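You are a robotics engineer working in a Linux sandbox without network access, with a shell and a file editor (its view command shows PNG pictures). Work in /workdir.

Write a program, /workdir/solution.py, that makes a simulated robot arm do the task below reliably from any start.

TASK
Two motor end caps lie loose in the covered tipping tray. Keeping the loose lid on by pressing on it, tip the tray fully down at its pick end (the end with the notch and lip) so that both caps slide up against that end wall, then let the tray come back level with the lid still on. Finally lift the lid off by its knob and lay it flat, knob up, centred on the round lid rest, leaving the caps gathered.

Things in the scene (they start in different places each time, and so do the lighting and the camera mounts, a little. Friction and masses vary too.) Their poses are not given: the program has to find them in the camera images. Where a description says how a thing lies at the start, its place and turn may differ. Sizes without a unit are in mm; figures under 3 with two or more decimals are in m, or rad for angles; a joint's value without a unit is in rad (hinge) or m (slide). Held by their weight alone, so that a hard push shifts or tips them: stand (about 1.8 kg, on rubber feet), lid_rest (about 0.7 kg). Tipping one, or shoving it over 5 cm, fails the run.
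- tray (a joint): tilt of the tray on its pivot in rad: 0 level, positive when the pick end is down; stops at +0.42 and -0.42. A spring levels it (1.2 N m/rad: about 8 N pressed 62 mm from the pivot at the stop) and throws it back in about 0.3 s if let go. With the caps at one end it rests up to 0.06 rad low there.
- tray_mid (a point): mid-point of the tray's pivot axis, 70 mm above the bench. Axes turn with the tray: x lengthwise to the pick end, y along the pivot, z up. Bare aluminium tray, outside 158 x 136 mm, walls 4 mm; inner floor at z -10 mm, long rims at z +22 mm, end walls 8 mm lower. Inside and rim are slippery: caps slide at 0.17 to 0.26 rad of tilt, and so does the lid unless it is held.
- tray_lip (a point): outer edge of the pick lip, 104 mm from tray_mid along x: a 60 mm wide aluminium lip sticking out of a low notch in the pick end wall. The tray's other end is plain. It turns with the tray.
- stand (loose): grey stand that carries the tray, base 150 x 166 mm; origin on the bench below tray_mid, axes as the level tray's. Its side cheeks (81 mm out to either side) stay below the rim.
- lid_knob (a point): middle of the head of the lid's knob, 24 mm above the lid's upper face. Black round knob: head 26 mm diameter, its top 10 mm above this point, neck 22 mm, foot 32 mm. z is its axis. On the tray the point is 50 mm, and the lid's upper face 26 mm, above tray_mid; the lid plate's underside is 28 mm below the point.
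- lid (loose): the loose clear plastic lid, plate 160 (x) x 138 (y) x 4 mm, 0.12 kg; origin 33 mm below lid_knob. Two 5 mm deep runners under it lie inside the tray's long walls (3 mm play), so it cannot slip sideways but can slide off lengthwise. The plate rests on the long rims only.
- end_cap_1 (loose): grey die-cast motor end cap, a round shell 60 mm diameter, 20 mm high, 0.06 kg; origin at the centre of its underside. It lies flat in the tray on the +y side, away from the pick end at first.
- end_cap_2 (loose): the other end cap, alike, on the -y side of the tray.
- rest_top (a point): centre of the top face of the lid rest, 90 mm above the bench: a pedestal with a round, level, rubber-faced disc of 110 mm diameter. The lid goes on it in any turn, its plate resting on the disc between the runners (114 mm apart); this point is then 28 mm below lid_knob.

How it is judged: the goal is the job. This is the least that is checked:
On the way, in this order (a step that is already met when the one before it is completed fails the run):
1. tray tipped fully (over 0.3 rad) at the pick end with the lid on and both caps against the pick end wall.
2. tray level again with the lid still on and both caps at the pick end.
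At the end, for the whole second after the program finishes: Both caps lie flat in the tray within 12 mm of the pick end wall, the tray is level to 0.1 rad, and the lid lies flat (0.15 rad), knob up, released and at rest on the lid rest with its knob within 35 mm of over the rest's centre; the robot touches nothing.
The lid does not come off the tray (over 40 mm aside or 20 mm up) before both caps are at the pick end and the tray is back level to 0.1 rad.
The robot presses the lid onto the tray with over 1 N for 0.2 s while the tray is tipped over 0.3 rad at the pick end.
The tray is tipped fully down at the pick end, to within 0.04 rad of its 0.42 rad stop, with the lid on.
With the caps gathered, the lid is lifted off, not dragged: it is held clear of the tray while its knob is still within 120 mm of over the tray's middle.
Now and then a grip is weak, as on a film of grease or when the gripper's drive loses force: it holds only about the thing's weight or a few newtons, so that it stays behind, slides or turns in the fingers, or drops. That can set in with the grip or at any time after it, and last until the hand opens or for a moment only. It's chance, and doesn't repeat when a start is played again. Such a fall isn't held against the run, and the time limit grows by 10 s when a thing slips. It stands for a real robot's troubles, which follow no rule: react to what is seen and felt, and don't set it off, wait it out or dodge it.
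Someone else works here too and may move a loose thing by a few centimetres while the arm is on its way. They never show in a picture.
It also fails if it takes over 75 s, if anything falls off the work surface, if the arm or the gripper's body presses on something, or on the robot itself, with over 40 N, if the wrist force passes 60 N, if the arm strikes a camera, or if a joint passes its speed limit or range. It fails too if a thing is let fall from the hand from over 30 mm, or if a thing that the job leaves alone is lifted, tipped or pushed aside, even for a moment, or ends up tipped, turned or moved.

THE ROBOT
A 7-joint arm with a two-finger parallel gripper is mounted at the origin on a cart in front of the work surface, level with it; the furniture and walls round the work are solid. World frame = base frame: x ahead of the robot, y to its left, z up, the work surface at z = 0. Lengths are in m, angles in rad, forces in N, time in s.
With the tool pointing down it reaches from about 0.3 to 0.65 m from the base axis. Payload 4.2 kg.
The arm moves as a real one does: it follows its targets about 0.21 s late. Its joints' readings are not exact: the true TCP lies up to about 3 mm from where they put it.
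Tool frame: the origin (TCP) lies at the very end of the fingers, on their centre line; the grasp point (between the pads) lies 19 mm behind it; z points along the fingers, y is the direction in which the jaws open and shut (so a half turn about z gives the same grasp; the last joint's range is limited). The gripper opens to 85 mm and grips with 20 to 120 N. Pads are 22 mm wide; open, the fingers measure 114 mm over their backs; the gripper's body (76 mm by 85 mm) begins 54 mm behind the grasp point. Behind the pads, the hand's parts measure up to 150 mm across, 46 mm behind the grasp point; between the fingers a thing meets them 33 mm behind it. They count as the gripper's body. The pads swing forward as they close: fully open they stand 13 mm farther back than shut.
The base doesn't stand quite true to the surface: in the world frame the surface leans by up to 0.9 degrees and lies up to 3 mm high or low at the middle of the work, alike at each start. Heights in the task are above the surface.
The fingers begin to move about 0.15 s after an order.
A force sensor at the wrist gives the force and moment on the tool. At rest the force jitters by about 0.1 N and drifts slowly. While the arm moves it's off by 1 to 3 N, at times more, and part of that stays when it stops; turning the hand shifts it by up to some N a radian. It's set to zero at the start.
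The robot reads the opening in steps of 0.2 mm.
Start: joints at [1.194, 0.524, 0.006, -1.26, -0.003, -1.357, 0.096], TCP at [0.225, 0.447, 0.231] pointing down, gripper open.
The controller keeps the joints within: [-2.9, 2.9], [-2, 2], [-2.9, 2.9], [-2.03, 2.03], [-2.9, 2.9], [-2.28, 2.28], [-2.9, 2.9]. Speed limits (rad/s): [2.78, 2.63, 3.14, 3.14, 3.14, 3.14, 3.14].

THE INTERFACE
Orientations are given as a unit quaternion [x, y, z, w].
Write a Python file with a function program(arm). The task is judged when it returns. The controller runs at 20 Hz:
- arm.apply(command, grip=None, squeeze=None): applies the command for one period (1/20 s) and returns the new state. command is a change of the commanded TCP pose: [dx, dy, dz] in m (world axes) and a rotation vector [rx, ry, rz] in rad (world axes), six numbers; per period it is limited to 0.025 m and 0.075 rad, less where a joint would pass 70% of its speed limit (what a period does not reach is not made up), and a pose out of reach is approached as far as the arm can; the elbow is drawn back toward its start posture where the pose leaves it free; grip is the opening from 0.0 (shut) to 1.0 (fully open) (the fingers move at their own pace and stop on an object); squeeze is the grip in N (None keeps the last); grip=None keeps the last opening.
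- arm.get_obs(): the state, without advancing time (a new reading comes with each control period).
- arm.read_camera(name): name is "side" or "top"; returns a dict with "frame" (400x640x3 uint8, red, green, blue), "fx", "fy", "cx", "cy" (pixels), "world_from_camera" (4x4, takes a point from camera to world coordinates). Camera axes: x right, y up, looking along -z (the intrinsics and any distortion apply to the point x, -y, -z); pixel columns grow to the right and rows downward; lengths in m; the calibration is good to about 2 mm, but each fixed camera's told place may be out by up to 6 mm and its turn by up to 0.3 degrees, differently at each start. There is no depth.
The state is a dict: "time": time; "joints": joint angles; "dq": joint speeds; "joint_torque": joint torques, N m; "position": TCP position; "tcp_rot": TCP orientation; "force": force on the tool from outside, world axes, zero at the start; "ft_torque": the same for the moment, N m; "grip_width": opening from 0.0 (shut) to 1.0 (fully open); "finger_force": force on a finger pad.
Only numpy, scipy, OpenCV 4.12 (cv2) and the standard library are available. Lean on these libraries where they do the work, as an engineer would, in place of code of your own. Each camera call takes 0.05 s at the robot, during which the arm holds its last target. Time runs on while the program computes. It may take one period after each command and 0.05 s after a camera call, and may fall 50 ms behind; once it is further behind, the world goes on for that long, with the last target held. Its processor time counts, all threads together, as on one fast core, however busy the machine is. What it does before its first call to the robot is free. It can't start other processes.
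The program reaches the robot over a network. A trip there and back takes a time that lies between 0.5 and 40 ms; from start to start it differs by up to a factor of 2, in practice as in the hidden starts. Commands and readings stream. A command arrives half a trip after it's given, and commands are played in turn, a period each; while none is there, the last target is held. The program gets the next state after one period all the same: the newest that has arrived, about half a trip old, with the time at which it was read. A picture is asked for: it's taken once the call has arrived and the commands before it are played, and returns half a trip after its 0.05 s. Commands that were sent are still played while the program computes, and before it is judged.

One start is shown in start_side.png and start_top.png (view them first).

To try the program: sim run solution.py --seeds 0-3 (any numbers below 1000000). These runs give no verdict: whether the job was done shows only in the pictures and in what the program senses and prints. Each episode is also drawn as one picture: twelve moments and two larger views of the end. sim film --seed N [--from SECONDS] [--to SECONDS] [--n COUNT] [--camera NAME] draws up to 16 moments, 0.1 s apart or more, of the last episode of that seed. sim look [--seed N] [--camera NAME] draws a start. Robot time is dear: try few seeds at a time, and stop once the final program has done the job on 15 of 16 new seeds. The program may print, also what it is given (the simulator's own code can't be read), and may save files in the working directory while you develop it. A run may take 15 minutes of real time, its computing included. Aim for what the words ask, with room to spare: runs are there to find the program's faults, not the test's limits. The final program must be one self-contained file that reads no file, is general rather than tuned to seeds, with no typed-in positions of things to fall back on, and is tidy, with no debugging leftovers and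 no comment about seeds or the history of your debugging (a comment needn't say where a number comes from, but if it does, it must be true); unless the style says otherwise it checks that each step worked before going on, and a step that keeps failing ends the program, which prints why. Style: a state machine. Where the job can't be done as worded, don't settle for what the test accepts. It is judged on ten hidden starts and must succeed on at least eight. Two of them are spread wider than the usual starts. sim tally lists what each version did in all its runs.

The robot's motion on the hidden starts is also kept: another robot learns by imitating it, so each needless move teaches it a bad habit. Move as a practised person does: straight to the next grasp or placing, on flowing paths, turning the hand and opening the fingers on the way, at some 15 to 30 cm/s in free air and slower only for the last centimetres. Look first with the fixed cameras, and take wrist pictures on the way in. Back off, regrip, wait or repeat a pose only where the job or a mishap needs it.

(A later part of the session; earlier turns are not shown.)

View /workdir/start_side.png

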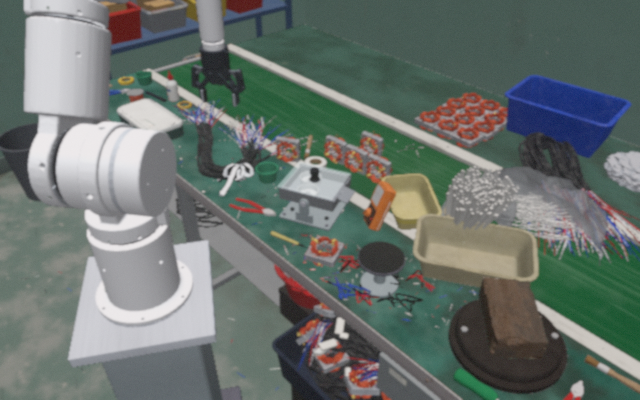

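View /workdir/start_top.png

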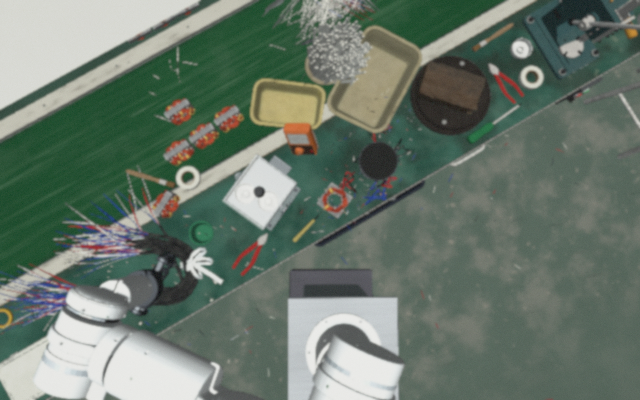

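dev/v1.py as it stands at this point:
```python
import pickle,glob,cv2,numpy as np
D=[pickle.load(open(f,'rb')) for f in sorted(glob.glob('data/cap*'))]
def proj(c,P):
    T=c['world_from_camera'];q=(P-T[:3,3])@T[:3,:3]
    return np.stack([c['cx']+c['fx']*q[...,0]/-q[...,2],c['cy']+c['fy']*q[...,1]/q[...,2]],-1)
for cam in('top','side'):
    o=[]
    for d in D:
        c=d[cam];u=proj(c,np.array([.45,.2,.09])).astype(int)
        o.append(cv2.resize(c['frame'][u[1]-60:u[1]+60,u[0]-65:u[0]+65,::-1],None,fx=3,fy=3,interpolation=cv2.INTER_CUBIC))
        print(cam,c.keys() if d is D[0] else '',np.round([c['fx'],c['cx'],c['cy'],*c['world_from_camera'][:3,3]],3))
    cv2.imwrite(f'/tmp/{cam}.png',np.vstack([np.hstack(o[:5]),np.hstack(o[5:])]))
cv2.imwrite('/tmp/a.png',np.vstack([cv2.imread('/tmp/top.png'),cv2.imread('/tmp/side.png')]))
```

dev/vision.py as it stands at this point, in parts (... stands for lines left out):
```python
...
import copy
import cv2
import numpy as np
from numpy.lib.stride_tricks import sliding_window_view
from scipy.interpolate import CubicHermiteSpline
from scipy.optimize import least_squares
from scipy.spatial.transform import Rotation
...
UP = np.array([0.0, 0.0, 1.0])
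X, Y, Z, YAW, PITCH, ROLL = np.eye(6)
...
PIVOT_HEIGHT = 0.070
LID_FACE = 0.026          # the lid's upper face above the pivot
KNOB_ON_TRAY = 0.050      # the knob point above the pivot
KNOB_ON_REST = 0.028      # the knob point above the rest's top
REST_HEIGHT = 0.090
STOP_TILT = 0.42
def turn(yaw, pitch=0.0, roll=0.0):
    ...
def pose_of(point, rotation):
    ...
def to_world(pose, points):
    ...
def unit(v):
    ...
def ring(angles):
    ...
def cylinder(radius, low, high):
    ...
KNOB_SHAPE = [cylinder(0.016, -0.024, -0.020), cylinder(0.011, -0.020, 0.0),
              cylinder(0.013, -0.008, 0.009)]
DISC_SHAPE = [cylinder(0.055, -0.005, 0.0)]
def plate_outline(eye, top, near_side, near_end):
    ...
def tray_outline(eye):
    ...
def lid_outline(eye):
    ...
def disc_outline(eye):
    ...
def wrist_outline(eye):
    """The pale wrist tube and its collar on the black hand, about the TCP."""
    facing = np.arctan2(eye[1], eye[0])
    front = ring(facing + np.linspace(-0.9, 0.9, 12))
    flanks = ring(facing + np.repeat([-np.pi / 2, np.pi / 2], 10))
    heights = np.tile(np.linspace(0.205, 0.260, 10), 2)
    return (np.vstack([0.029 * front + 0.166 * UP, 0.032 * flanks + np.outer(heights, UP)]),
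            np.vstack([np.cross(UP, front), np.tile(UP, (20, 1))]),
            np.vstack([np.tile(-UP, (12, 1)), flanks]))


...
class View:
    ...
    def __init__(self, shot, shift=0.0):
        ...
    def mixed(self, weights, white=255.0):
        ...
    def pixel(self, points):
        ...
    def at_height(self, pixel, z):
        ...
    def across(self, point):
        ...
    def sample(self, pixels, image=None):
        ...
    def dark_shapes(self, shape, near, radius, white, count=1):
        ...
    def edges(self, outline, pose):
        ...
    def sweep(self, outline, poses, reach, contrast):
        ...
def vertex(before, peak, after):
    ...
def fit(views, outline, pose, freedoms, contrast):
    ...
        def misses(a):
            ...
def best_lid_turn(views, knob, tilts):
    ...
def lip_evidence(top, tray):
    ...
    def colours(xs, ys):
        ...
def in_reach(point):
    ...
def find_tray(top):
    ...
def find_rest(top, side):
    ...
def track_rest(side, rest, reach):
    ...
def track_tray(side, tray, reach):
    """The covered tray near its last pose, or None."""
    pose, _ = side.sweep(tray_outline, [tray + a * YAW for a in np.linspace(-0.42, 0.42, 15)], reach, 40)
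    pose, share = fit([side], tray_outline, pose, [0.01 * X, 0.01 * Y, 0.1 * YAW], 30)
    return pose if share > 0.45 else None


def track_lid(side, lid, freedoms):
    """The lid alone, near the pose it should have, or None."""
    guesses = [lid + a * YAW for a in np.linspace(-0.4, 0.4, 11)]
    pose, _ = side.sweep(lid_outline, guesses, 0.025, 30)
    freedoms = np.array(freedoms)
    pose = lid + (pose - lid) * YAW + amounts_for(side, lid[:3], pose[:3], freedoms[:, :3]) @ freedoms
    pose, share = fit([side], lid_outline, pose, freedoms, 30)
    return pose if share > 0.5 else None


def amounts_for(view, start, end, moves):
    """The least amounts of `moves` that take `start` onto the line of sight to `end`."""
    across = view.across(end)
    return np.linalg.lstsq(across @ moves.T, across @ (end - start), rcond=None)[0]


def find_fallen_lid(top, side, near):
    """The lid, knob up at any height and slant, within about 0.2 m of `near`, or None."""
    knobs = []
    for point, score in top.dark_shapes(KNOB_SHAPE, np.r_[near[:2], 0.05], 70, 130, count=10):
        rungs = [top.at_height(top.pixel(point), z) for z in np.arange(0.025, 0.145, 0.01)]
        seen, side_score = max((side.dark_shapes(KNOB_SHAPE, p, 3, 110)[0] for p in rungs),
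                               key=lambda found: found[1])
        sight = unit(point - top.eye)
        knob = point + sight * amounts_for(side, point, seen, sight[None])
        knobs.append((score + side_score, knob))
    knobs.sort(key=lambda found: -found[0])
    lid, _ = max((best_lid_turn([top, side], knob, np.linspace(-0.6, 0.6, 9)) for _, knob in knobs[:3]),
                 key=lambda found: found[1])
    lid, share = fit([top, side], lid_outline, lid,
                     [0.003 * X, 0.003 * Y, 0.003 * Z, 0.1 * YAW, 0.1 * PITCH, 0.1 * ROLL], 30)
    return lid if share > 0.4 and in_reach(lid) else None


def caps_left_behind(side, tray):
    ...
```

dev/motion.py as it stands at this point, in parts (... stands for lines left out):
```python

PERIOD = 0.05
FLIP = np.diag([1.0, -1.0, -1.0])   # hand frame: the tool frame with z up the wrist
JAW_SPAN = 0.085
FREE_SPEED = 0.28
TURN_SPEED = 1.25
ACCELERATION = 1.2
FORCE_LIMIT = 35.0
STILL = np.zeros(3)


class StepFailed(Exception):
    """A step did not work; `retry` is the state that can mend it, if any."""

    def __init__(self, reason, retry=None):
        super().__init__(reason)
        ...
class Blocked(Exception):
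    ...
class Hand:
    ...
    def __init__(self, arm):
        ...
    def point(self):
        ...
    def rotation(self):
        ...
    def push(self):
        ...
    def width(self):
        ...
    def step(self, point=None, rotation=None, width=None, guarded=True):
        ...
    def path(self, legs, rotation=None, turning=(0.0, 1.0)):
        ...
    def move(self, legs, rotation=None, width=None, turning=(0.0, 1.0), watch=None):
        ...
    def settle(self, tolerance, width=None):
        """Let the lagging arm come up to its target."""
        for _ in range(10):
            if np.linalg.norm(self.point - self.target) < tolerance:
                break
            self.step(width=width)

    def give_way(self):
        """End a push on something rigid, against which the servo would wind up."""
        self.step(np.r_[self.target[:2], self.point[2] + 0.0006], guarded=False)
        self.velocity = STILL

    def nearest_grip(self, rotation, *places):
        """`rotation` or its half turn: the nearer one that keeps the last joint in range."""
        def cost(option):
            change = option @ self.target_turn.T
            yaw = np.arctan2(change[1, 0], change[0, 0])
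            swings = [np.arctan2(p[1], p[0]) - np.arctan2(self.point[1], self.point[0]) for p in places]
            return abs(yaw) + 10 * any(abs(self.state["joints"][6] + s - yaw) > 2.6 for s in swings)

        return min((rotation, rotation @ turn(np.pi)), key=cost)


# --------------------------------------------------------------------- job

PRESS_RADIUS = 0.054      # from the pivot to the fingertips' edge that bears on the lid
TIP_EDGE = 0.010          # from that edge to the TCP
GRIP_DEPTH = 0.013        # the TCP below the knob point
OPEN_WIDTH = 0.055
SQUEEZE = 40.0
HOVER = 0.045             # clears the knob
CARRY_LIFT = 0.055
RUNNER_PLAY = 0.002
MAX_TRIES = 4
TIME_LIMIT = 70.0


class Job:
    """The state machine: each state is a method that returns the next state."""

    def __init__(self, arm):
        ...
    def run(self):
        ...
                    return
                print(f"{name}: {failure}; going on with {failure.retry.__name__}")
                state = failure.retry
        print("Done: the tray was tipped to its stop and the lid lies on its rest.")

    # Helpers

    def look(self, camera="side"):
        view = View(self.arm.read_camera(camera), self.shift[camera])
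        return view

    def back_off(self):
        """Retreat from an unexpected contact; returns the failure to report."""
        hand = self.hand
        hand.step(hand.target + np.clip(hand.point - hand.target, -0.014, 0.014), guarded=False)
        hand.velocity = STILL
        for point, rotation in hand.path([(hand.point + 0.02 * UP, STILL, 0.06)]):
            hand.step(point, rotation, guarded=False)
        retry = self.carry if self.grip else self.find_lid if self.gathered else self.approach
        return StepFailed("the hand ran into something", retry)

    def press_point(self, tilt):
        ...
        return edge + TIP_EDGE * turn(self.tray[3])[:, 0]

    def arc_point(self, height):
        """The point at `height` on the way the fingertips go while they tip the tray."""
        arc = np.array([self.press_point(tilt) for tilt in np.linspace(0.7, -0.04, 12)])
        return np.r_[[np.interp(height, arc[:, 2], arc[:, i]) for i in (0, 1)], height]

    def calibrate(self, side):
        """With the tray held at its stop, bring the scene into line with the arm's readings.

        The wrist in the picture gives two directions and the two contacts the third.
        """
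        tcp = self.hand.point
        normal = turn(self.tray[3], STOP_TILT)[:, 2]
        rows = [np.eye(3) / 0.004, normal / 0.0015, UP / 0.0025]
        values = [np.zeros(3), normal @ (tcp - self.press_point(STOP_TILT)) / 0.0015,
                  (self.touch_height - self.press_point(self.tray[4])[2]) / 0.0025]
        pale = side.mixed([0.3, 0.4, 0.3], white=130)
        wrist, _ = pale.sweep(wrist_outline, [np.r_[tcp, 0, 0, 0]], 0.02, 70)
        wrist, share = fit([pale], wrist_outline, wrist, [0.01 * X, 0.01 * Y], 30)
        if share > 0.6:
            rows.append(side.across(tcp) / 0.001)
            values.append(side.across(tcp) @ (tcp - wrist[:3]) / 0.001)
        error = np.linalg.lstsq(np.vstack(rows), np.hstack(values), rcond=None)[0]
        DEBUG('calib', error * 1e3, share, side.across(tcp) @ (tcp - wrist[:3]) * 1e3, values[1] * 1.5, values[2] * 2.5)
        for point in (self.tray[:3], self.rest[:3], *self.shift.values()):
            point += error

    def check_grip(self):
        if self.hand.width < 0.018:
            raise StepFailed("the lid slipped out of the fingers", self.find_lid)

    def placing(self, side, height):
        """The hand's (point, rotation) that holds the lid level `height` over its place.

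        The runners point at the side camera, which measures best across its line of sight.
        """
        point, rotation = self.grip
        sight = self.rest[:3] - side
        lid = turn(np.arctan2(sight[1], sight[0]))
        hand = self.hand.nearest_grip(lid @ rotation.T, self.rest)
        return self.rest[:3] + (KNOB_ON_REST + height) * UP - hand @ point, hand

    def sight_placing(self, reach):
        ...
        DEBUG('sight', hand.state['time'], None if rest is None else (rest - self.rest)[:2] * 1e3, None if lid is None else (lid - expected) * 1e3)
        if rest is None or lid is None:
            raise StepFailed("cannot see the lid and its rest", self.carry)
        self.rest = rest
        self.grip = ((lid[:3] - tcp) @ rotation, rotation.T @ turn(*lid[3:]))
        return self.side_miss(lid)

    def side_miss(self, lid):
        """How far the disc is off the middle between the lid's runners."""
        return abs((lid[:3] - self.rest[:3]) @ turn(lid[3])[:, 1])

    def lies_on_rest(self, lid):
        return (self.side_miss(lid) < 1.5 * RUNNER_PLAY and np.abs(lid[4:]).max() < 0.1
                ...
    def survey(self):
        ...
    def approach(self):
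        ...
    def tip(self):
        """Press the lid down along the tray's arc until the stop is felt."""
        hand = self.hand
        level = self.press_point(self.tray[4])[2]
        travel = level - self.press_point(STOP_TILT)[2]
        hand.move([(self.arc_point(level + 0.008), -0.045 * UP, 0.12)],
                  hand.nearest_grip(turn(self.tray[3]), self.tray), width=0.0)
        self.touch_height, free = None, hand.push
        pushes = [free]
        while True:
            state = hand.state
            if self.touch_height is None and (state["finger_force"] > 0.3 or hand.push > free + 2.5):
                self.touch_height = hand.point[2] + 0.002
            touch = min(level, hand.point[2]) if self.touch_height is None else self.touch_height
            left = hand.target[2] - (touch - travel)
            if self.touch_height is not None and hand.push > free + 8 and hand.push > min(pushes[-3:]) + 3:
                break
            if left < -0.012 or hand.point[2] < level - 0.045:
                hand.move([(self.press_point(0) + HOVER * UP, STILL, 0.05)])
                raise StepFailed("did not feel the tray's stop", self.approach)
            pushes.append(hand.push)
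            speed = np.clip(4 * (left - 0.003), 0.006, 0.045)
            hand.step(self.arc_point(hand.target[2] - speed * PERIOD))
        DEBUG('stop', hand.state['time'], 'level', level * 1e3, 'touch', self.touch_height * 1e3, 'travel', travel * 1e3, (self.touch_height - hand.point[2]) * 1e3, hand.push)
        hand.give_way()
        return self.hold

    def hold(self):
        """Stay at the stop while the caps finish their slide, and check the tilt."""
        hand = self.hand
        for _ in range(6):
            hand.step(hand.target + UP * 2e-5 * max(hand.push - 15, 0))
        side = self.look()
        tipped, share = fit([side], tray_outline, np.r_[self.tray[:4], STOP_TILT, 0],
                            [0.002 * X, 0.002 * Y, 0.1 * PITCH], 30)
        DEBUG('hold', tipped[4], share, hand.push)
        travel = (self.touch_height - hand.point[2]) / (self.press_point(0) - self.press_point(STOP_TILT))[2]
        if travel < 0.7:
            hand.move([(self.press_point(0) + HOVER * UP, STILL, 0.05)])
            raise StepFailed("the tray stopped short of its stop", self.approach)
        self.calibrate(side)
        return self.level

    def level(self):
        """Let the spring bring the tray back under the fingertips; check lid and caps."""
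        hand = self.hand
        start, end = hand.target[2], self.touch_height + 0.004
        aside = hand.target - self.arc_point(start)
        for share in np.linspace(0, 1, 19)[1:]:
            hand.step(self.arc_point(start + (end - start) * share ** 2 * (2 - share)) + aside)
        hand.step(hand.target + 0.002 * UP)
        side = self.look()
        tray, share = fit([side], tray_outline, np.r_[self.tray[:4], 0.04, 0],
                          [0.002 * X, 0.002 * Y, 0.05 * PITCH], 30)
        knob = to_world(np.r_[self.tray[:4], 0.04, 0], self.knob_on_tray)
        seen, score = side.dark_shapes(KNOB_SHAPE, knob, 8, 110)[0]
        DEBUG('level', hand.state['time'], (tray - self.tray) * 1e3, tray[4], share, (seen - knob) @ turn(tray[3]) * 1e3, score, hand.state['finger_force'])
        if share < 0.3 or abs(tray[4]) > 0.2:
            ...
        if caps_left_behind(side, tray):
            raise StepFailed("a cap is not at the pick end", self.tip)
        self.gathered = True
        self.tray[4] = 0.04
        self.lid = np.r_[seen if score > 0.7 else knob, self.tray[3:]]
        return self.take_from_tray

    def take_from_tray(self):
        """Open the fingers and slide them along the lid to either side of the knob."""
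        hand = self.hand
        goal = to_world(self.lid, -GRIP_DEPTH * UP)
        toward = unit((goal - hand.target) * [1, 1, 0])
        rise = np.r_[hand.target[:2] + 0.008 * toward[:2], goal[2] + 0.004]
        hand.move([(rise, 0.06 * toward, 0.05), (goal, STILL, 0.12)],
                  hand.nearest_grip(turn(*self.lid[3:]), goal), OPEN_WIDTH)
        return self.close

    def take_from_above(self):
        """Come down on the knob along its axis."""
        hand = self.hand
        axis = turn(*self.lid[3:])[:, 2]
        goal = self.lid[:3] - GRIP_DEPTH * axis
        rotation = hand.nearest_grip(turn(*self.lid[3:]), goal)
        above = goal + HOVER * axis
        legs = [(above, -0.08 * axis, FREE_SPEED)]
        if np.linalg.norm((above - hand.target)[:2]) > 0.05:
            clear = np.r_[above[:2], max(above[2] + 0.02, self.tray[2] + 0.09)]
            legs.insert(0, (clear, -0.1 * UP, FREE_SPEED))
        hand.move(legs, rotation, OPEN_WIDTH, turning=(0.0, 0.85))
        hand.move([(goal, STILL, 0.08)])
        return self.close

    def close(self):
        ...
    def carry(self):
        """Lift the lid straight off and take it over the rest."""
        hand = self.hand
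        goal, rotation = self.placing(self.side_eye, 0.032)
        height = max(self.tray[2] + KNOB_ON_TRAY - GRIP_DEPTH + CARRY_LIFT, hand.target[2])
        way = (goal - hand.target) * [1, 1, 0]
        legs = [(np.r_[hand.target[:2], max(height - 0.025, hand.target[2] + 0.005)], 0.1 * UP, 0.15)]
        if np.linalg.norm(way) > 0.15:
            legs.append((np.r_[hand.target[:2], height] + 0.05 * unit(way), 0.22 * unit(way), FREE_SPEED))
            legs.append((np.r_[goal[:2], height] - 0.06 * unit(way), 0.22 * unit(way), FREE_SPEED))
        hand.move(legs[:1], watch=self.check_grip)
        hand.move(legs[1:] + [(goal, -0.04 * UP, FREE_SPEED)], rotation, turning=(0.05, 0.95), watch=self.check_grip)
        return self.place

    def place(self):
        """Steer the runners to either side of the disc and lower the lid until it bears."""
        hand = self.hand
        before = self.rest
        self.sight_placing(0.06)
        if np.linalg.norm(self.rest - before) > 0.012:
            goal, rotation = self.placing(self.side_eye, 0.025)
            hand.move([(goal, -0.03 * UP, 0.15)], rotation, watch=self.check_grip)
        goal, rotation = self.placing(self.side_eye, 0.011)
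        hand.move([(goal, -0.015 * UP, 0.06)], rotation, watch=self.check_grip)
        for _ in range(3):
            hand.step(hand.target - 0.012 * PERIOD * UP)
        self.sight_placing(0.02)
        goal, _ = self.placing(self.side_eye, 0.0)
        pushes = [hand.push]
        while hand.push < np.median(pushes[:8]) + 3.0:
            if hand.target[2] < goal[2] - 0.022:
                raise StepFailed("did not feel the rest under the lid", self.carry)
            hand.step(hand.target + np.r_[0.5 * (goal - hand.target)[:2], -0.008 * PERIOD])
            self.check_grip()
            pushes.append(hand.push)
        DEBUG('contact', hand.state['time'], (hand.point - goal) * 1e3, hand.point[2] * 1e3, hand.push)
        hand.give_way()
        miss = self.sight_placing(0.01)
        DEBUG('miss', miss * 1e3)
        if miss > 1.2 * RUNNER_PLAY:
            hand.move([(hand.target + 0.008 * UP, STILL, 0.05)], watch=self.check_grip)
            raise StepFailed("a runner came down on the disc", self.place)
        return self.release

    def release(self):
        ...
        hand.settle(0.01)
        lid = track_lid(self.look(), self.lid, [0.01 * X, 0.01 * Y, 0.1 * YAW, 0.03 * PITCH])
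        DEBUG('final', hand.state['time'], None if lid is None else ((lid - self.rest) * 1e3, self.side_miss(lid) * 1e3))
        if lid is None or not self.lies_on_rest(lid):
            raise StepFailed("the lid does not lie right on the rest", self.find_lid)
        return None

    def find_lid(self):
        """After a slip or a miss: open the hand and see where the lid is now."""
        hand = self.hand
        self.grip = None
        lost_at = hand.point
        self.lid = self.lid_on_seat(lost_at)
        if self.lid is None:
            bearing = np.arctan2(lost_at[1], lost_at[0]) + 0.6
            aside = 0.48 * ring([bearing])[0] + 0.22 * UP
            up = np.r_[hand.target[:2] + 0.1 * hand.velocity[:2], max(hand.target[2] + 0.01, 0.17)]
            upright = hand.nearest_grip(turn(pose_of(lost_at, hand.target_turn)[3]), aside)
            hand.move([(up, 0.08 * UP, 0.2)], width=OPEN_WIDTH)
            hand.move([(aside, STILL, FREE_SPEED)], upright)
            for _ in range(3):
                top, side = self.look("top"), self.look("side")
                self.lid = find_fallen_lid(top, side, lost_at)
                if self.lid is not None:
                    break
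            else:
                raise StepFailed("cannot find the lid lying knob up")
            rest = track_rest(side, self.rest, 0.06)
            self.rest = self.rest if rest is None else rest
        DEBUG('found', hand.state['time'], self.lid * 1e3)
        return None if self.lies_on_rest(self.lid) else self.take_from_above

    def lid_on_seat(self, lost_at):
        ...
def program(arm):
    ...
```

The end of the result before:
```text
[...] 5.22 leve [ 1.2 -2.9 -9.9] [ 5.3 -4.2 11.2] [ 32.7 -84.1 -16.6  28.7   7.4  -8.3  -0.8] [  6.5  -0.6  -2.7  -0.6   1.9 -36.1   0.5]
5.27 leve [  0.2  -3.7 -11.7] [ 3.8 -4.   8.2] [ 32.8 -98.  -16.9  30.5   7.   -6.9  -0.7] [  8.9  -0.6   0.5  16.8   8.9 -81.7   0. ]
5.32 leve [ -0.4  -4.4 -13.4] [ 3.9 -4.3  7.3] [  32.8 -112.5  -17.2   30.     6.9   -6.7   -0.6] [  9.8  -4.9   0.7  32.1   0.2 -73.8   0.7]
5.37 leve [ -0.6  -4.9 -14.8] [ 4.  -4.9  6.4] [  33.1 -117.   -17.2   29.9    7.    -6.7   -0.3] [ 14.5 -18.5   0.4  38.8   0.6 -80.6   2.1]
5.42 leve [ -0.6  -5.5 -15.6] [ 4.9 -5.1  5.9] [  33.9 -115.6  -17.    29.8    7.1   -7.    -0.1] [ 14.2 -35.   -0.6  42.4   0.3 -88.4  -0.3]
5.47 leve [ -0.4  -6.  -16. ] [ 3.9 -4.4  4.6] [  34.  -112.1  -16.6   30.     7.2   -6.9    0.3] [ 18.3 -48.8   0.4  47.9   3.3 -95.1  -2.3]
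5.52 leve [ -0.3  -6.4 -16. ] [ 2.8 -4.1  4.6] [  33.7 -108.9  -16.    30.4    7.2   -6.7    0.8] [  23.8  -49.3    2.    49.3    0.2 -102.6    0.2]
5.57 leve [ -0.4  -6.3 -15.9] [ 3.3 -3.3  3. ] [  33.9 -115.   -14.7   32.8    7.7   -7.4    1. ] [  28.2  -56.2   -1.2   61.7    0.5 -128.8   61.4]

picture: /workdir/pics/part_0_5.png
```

```bash
cd /workdir; cat > dev/t7.py <<'E'
import sys;sys.path.insert(0,'dev')
from vision import *
import pickle,glob,time
np.set_printoptions(precision=1,suppress=True,linewidth=200)
F=np.diag([1,-1,-1]);rows=[]
for f in sorted(glob.glob('data/r_*'))[:4]:
    log,pics=pickle.load(open(f,'rb'));print(f);row=[]
    for n,d,o,tag,b,J in pics:
        if n=='top' or tag in('survey',):continue
        v=View(d,J['shift']['side']);pale=v.mixed([.3,.4,.3],130)
        R=Rotation.from_quat(o['tcp_rot']).as_matrix()@F
        hp=pose_of(o['position'],R)
        w,_=pale.sweep(wrist_outline,[hp],.03,70);w,q=fit([pale],wrist_outline,w,[.01*X,.01*Y],30)
        A=v.across(hp[:3]+.17*UP)
        print(tag,round(o['time']-b['time'],3),'moved',A@(o['position']-b['position'])*1e3,'wrist-after',A@(w-hp)[:3]*1e3,round(q,2))
        if (tag=='hold' and not row) or (tag=='place' and len(row)==1 and np.linalg.norm(o['position']-b['position'])<.003):
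            u=v.pixel(w[:3]+.08*UP);im=cv2.resize(cv2.getRectSubPix(v.rgb,(60,120),tuple(u)),None,fx=8,fy=8,interpolation=cv2.INTER_CUBIC)
            im=(255*(im/255)**.6).astype(np.uint8)
            wd=o['grip_width']*.0425
            tips=np.array([[x,s*(wd+y),0] for x in(-.011,.011) for s in(-1,1) for y in(0,.007)])
            P=[v.edges(wrist_outline,w)[1],v.pixel(to_world(w,tips))]
            if tag=='place':
                l=np.r_[to_world(w,.013*UP),w[3:]];P+=[v.pixel(to_world(l,KNOB_SHAPE[0][:24]))]
            for q in np.vstack(P):cv2.circle(im,tuple(np.int32((q-u+[30,60])*8)),2,(255,0,0),-1)
            row.append(im)
    rows.append(np.vstack(row+[row[0]*0]*(2-len(row))))
cv2.imwrite('/tmp/a.png',np.hstack(rows)[...,::-1])
E
python3 dev/t7.py
```

View /tmp/a.png

```text
data/r_20533071_1837.pkl
approach 0.067 moved [ 2.9 -5. ] wrist-after [0.4 6.7] 0.72
hold 0.067 moved [0.  0.1] wrist-after [2.6 3.3] 1.0
level 0.075 moved [0.8 4. ] wrist-after [-0.3 -2.7] 0.97
place 0.067 moved [ 11.7 -11.3] wrist-after [-11.5  11.5] 0.84
place 0.067 moved [ 0.1 -0.9] wrist-after [-2.7  4.1] 0.81
place 0.075 moved [-0.1 -0.4] wrist-after [-2.7  3.3] 0.69
find_lid 0.067 moved [-0.   3.9] wrist-after [-1.9  0.6] 0.94
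data/r_20535991_1839.pkl
approach 0.075 moved [ 6.5 -6. ] wrist-after [-4.4 11.3] 0.84
hold 0.067 moved [-0. -0.] wrist-after [-0.5  6.8] 0.88
level 0.067 moved [0.3 3.9] wrist-after [-0.  -2.4] 0.59
place 0.067 moved [  7.2 -12.2] wrist-after [-4.4  9.6] 0.66
place 0.075 moved [-0.5 -1.5] wrist-after [2.4 1.2] 0.75
place 0.067 moved [ 0.1 -0.1] wrist-after [1.5 0.5] 0.78
find_lid 0.067 moved [0.5 4.1] wrist-after [ 2.5 -2.4] 0.66
data/r_20538543_1838.pkl
approach 0.067 moved [ 5.6 -6.8] wrist-after [-5.8 10.9] 0.78
hold 0.067 moved [ 0. -0.] wrist-after [-2.1  5.9] 1.0
approach 0.067 moved [ 1.8 10.5] wrist-after [-1.7 -7. ] 0.91
hold 0.067 moved [0. 0.] wrist-after [-1.3  0.3] 1.0
level 0.067 moved [0.7 2.4] wrist-after [ 0.4 -1.7] 1.0
place 0.058 moved [  5.9 -11.3] wrist-after [-2.9  8. ] 0.75
place 0.067 moved [-0.6 -0.4] wrist-after [2.3 0.6] 0.66
place 0.067 moved [ 1. -0.] wrist-after [1.5 0.2] 0.59
release 0.067 moved [-0.1  4.5] wrist-after [ 1.6 -3. ] 0.72
data/r_20546630_1835.pkl
approach 0.075 moved [ 6.7 -7. ] wrist-after [-1.9 12.5] 0.72
hold 0.075 moved [-0.1 -0. ] wrist-after [3.  7.6] 1.0
level 0.083 moved [0.2 4.9] wrist-after [ 0.4 -3.3] 0.97
place 0.083 moved [ 13.6 -14.6] wrist-after [-6.9  9.9] 0.88
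place 0.075 moved [-0.6 -2.7] wrist-after [3.2 0.9] 0.75
place 0.075 moved [ 0.4 -0.2] wrist-after [ 2.4 -0.7] 0.72
find_lid 0.083 moved [1.  3.3] wrist-after [ 2.6 -2.8] 0.94
find_lid 0.083 moved [0.4 2.9] wrist-after [ 2.9 -2.5] 0.91
place 0.075 moved [1.5 7.5] wrist-after [ 2.4 -5.3] 0.75
```

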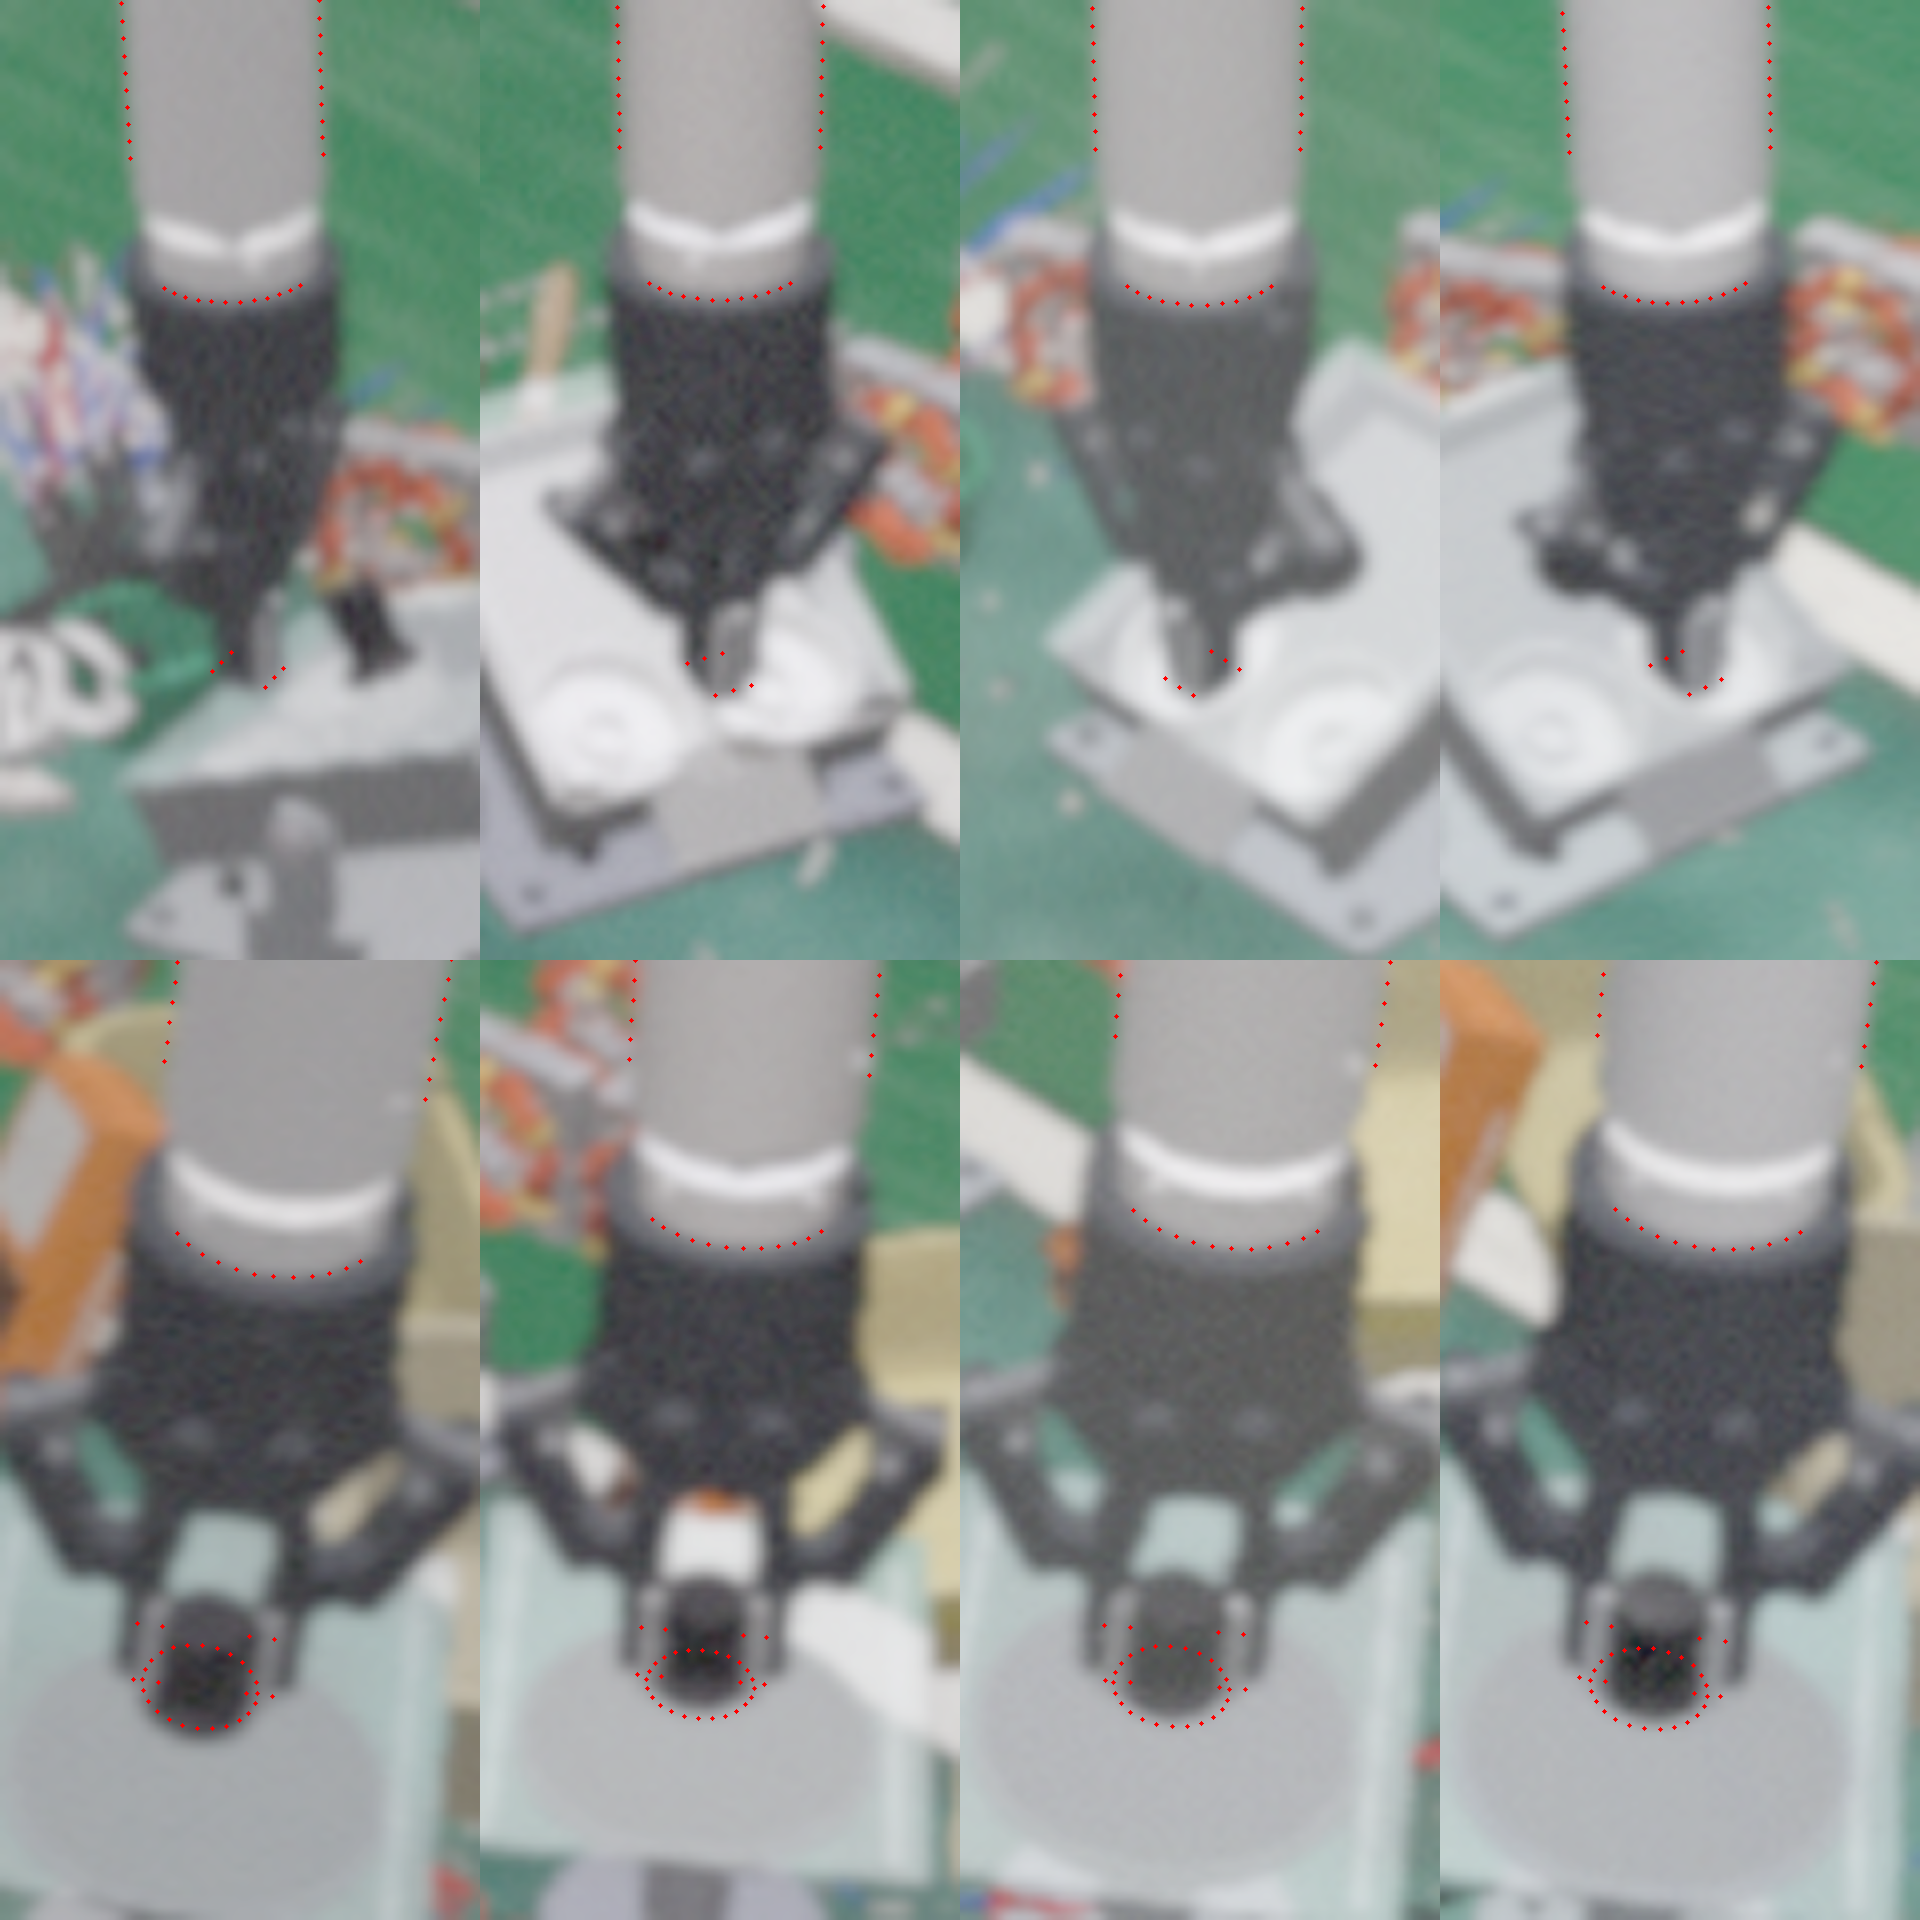

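```bash
cd /workdir; python3 - <<'E'
s=open('dev/vision.py').read()
s=s.replace("0.166 * UP","0.165 * UP")
a=s.index("def track_lid(");b=s.index("def amounts_for")
s=s[:a]+'''def track_lid(side, lid):
    """The lid alone, near the pose it should have and at that height, or None."""
    pose, _ = side.sweep(lid_outline, [lid + a * YAW for a in np.linspace(-0.4, 0.4, 11)], 0.03, 30)
    pose, share = fit([side], lid_outline, pose, [0.01 * X, 0.01 * Y, 0.1 * YAW, 0.05 * PITCH], 30)
    return pose if share > 0.5 else None


'''+s[s.index("def find_fallen_lid"):]
s=s.replace('''        sight = unit(point - top.eye)
        knob = point + sight * amounts_for(side, point, seen, sight[None])
        knobs.append((score + side_score, knob))
''','''        sight, across = unit(point - top.eye), side.across(seen)
        depth = np.linalg.lstsq(across @ sight[:, None], across @ (seen - point), rcond=None)[0]
        knobs.append((score + side_score, point + depth * sight))
''')
open('dev/vision.py','w').write(s)

s=open('dev/motion.py').read()
def rep(a,b,new):
    global s
    i=s.index(a);j=s.index(b,i);s=s[:i]+new+s[j:]
rep("    def give_way","    def nearest_grip",'''    def give_way(self, width=None):
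        """End a push on something rigid.

        The joints' friction keeps the push growing until the target leads by some mm.
        """
        self.step(np.r_[self.target[:2], self.point[2] + 0.006], width=width, guarded=False)
        self.velocity = 0.02 * UP

    def shoot(self, camera):
        """Take a picture: (shot, the hand's point and rotation when it was taken)."""
        then, point, rotation = self.state["time"], self.point, self.rotation
        shot = self.arm.read_camera(camera)
        self.state = self.arm.get_obs()
        share = 1 - PERIOD / max(self.state["time"] - then, PERIOD)
        spin = Rotation.from_matrix(self.rotation @ rotation.T).as_rotvec()
        return (shot, point + share * (self.point - point),
                Rotation.from_rotvec(share * spin).as_matrix() @ rotation)

''')
s=s.replace("SQUEEZE = 40.0\n","").replace("FORCE_LIMIT = 35.0\n","FORCE_LIMIT = 35.0\nSQUEEZE = 30.0\n")
s=s.replace("RUNNER_PLAY = 0.002\n","RUNNER_PLAY = 0.002\nSLANT = 0.06              # the lid meets the rest edge first, and gives in the fingers\n")
rep("    def look(","    def back_off",'''    def look(self, camera="side"):
        return View(self.hand.shoot(camera)[0], self.shift[camera])

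''')
s=s.replace('''        hand.step(hand.target + np.clip(hand.point - hand.target, -0.014, 0.014), guarded=False)
''','''        relief = hand.point + 0.008 * unit(np.array(hand.state["force"]))
        hand.step(hand.target + np.clip(relief - hand.target, -0.014, 0.014), guarded=False)
''').replace("[(hand.point + 0.02 * UP, STILL, 0.06)]","[(relief + 0.015 * UP, STILL, 0.1)]")
s=s.replace("def calibrate(self, side):","def calibrate(self):").replace('''        tcp = self.hand.point
        normal''','''        shot, tcp, _ = self.hand.shoot("side")
        side = View(shot, self.shift["side"])
        normal''')
s=s.replace('''        for point in (self.tray[:3], self.rest[:3], *self.shift.values()):
            point += error
''','''        for point in (self.tray[:3], *self.shift.values()):
            point += error
        self.rest[:2] += error[:2]
''')
rep("    def placing(","    def side_miss",'''    def placing(self, height):
        """The hand's (point, rotation) that holds the lid `height` over its place.

        The runners point at the side camera, which measures best across its line of sight.
        """
        point, rotation = self.held
        sight = self.rest[:3] - self.side_eye
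        yaw = np.arctan2(sight[1], sight[0])
        level = self.hand.nearest_grip(turn(yaw) @ rotation.T, self.rest)
        hand = turn(yaw, SLANT) @ turn(-yaw) @ level
        return self.rest[:3] + (KNOB_ON_REST + height) * UP - hand @ point, hand

    def sight_placing(self, reach):
        """Update the rest's place and the lid's seat in the hand from one picture."""
        shot, tcp, rotation = self.hand.shoot("side")
        side = View(shot, self.shift["side"])
        rest = track_rest(side, self.rest, reach)
        expected = pose_of(tcp + GRIP_DEPTH * rotation[:, 2], rotation @ self.held[1])
        lid = track_lid(side, expected)
        DEBUG('sight', self.hand.state['time'], None if rest is None else (rest - self.rest)[:2] * 1e3, None if lid is None else (lid - expected) * 1e3)
        self.check_grip()
        if rest is None or lid is None:
            raise StepFailed("cannot see the lid and its rest", self.carry)
        # A lid that seems much nearer the camera than the fingers has slid down in them.
        sight = unit(lid[:3] - side.eye)
        nearer = (expected - lid)[:2] @ sight[:2] / (sight[:2] @ sight[:2])
        lid[:3] += max(nearer - 0.008, 0) * sight
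        self.rest = rest
        self.held = ((lid[:3] - tcp) @ rotation, rotation.T @ turn(*lid[3:]))

''')
s=s.replace("self.grip","self.held")
rep("        self.touch_height, free = None","    def take_from_tray",'''        self.touch_height, free = None, hand.push
        pushes = [free]
        while self.touch_height is None or hand.push < max(free + 7, min(pushes[-3:]) + 3):
            if self.touch_height is None and (hand.state["finger_force"] > 0.3 or hand.push > free + 2.5):
                self.touch_height = hand.point[2] + 0.002
            touch = min(level, hand.point[2]) if self.touch_height is None else self.touch_height
            left = hand.target[2] - (touch - travel)
            if left < -0.012 or hand.point[2] < level - 0.045:
                self.give_up_tipping("did not feel the tray's stop")
            pushes.append(hand.push)
            speed = np.clip(4 * (left - 0.002), 0.006, 0.045)
            hand.step(self.arc_point(hand.target[2] - speed * PERIOD))
        DEBUG('stop', hand.state['time'], 'level', level * 1e3, 'touch', self.touch_height * 1e3, 'travel', travel * 1e3, (self.touch_height - hand.point[2]) * 1e3, hand.push)
        hand.give_way()
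        if self.touch_height - hand.point[2] < 0.75 * travel:
            self.give_up_tipping("the tray stopped short of its stop")
        self.calibrate()
        return self.level

    def give_up_tipping(self, reason):
        self.hand.move([(self.press_point(0) + HOVER * UP, STILL, 0.05)])
        raise StepFailed(reason, self.approach)

    def level(self):
        """Let the spring bring the tray back under the fingertips; check lid and caps."""
        hand = self.hand
        start = hand.target[2]
        aside = hand.target - self.arc_point(start)
        self.tray[4] = RESTING_TILT
        knob = to_world(self.tray, self.knob_on_tray)
        for share in np.linspace(0, 1, 21)[1:]:
            height = start + (knob[2] - GRIP_DEPTH - start) * share * (0.4 + 1.7 * share - 1.1 * share ** 2)
            hand.step(self.arc_point(height) + aside)
        for _ in range(6):
            if hand.point[2] > self.touch_height - 0.002:
                break
            hand.step()
        hand.step(width=OPEN_WIDTH)
        side = self.look()
        tray, share = fit([side], tray_outline, self.tray, [0.002 * X, 0.002 * Y, 0.05 * PITCH], 30)
        seen, score = side.dark_shapes(KNOB_SHAPE, knob, 8, 110)[0]
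        DEBUG('level', hand.state['time'], (tray - self.tray) * 1e3, tray[4], share, (seen - knob) @ turn(tray[3]) * 1e3, score, hand.state['finger_force'])
        if share < 0.3 or abs(tray[4]) > 0.2:
            raise StepFailed("the tray did not come back level with its lid")
        if caps_left_behind(side, self.tray):
            raise StepFailed("a cap is not at the pick end", self.approach)
        self.gathered = True
        self.lid = np.r_[seen if score > 0.7 else knob, self.tray[3:]]
        return self.take_from_tray

''')
s=s.replace("HOVER = 0.045 ","RESTING_TILT = 0.04       # with the caps at one end\nHOVER = 0.045 ")
rep("        toward = unit((goal","        return self.close",'''        hand.move([(goal, STILL, 0.15)], hand.nearest_grip(turn(*self.lid[3:]), goal), OPEN_WIDTH)
''')
s=s.replace('''        self.held = (GRIP_DEPTH * UP, np.eye(3))
''','''        self.held = (GRIP_DEPTH * UP, np.eye(3))
        hand.velocity = 0.05 * UP
''')
s=s.replace("self.placing(self.side_eye, ","self.placing(")
rep("        goal, rotation = self.placing(0.011)","    def find_lid",'''        goal, rotation = self.placing(0.014)
        hand.move([(goal, -0.02 * UP, 0.07)], rotation, watch=self.check_grip)
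        for _ in range(3):
            hand.step(hand.target - 0.015 * PERIOD * UP)
        self.sight_placing(0.02)
        goal, _ = self.placing(0.0)
        pushes = [hand.push]
        while hand.push < np.median(pushes[:8]) + 2.2:
            if hand.target[2] < goal[2] - 0.022:
                raise StepFailed("did not feel the rest under the lid", self.carry)
            aim = goal + 0.7 * (goal - hand.point)
            hand.step(hand.target + np.r_[0.5 * (aim - hand.target)[:2], -0.009 * PERIOD])
            self.check_grip()
            pushes.append(hand.push)
        DEBUG('contact', hand.state['time'], (hand.point - goal) * 1e3, hand.point[2] * 1e3, np.array(pushes[-8:]))
        return self.release

    def release(self):
        """Let go, rise clear, and check how the lid lies."""
        hand = self.hand
        yaw = pose_of(hand.point, hand.rotation @ self.held[1])[3]
        self.held = None
        hand.give_way(OPEN_WIDTH)
        for _ in range(10):
            if hand.width > 0.027:
                break
            hand.step()
        hand.move([(hand.target + 0.055 * UP, STILL, 0.18)])
        hand.settle(0.01)
        side = self.look()
        lid = track_lid(side, np.r_[self.rest[:3] + KNOB_ON_REST * UP, yaw, 0, 0])
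        rest = track_rest(side, self.rest, 0.02)
        DEBUG('final', hand.state['time'], None if rest is None else (rest - self.rest) * 1e3)
        self.rest = self.rest if rest is None else rest
        DEBUG('final', None if lid is None else ((lid - self.rest) * 1e3, self.side_miss(lid) * 1e3))
        if lid is None or not self.lies_on_rest(lid):
            raise StepFailed("the lid does not lie right on the rest", self.find_lid)
        return None

''')
open('dev/motion.py','w').write(s)
E
cat dev/vision.py dev/motion.py dev/rec.py > dev/x.py; sim run dev/x.py --seeds 2-5 | grep -v drawn
```

```text
seed 2: ran (13.17 s)
  peaks (forces smoothed over 0.04 s; joint_speed as a share of its limit): {'wrist_N': 18.59, 'joint_speed': 0.44}; upsets: ['lid_rest was moved 19 mm at 8.6 s']
  printed:
    survey [ 406.2  275.1   70.  5156.5  -30.     0. ] [-1.1 -1.  -0.   0.6  0.   0. ] [ 559.1 -170.6   90.     0.     0.     0. ] [ 3.1 -0.  49.9]
    approach 1.87 [0.  0.2 0.  2.5 0.  0. ]
    stop 4.32 level 97.61 touch 96.03 travel 25.89 27.53 13.17
    calib [-4.4 -7.7 -4.9] 1.0 [-3.  -9.9] -2.6 -1.58
    level 5.58 [-2.6  0.1  0.   0.  27.8  0. ] 0.07 0.66 [-6.2 -1.5  0. ] 0.68 0.0
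    close 6.72 24.63 28.89 [ 0.1 -0.8  9.5]
    sight 8.96 [ 14.5 -13.9] [  2.5   3.1  -0.    4.  -15.6   0. ]
    sight 9.58 [-0.1 -0.1] [ 3.  -0.   0.   5.2  8.5  0. ]
    contact 10.88 [0.3 0.5 2.7] 107.71 [-1.4 -1.4 -1.7 -1.  -0.5  0.1  0.6  1.2]
    final 11.86 [-0.  0.  0.  0.  0.  0.]
    final (array([   2.2,    1.3,   28. , 1131.3,   22. ,    0. ]), np.float64(1.4663583491850445))
    Done: the tray was tipped to its stop and the lid lies on its rest.
    /workdir/data/r_20743578_2013.pkl
seed 3: ran (12.21 s)
  peaks (forces smoothed over 0.04 s; joint_speed as a share of its limit): {'wrist_N': 30.76, 'joint_speed': 0.45}; upsets: ['lid_rest was moved 25 mm at 7.7 s']
  printed:
    survey [ 394.5  301.8   70.  2489.1  -30.     0. ] [ 1.2  1.4 -0.  55.8  0.   0. ] [ 571.1 -171.9   90.     0.     0.     0. ] [ 2.2  3.  50. ]
    approach 1.9 [-0.2  0.2  0.  -0.5  0.   0. ]
    stop 3.75 level 97.61 touch 93.36 travel 25.89 23.97 18.09
    calib [-3.3 -2.6 -3.5] 1.0 [-3.1 -5. ] -2.09 -4.25
    level 4.99 [-1.8  0.6  0.   0.  36.8  0. ] 0.08 0.61 [-3.   2.1 -0. ] 0.79 0.0
    close 6.24 24.63 28.48 [ 3.2  8.6 16.3]
    sight 8.61 [-13.2  18. ] [ -1.3   1.8  -0.  -67.6  35.8   0. ]
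    sight 9.22 [-0.6 -0.4] [-2.   2.9  0.  -0.4 11.7  0. ]
    contact 9.97 [-0.   1.4  5.7] 110.7 [-1.2 -1.4 -1.4 -1.2 -1.5 -1.5 -0.4  0.8]
    final 10.9 [-0.3  0.2  0.   0.   0.   0. ]
    final (array([   2.4,    2.7,   28. , 1157.8,   26.3,    0. ]), np.float64(1.0974953109466679))
    Done: the tray was tipped to its stop and the lid lies on its rest.
    /workdir/data/r_20739924_2014.pkl
seed 4: ran (12.72 s)
  peaks (forces smoothed over 0.04 s; joint_speed as a share of its limit): {'wrist_N': 26.13, 'joint_speed': 0.33}
  printed:
    survey [ 467.1  247.9   70.  3718.6  -30.     0. ] [ 1.7 -0.1 -0.  34.5  0.   0. ] [ 512.5 -140.3   90.     0.     0.     0. ] [ 4.2 -0.1 49.9]
    approach 1.79 [-0.1  0.   0.   5.5  0.   0. ]
    stop 4.09 level 97.61 touch 95.47 travel 25.89 26.72 15.35
    calib [ 0.3 -5.6 -4.1] 1.0 [ 1.4 -7.2] -2.79 -2.14
    level 5.33 [-2.2 -0.3  0.   0.  17.9  0. ] 0.06 0.79 [-2.8 -2.1 -0. ] 0.55 0.0
    close 6.53 24.63 28.84 [-1.6  0.8 10.4]
    sight 8.44 [-1.1 -3.7] [  1.9   0.6   0.  -27.7 -15.7   0. ]
    sight 8.96 [-0.3 -0.5] [ 0.9  1.2  0.  -2.8  0.6  0. ]
    contact 10.51 [ 0.1 -0.   0.4] 105.49 [-0.8 -0.5 -0.3  0.1  0.2  0.8  1.5 20. ]
    final 11.42 [0.3 0.4 0.  0.  0.  0. ]
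    final (array([   0.4,    0.8,   28. , 1177.4,   19.4,    0. ]), np.float64(0.07988356799793866))
    Done: the tray was tipped to its stop and the lid lies on its rest.
    /workdir/data/r_20741057_2015.pkl
seed 5: ran (13.92 s)
  peaks (forces smoothed over 0.04 s; joint_speed as a share of its limit): {'wrist_N': 11.86, 'joint_speed': 0.35}
  printed:
    survey [ 475.6  286.    70.  4957.9  -30.     0. ] [-0.2  3.1 -0.   4.8  0.   0. ] [559.4 -24.7  90.    0.    0.    0. ] [ 3.8 -0.8 49.9]
    approach 2.05 [ 0.1 -0.2  0.  -2.6  0.   0. ]
    stop 3.2 level 97.61 touch 97.98 travel 25.89 14.78 8.39
    tip: the tray stopped short of its stop; going on with approach
    approach 4.87 [ -2.5   6.8   0.  -51.2   0.    0. ]
    stop 5.97 level 97.61 touch 93.49 travel 25.89 6.33 8.85
    tip: the tray stopped short of its stop; going on with approach
    approach 7.53 [-0.2  0.2  0.   6.5  0.   0. ]
    stop 8.58 level 97.61 touch 93.72 travel 25.89 6.39 8.38
    tip: the tray stopped short of its stop; going on with approach
    approach 10.15 [-0.9  1.8  0.  13.6  0.   0. ]
    stop 11.2 level 97.61 touch 93.74 travel 25.89 6.38 8.41
    Stopped in tip: the tray stopped short of its stop
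    /workdir/data/r_20738159_2016.pkl
4 run
```

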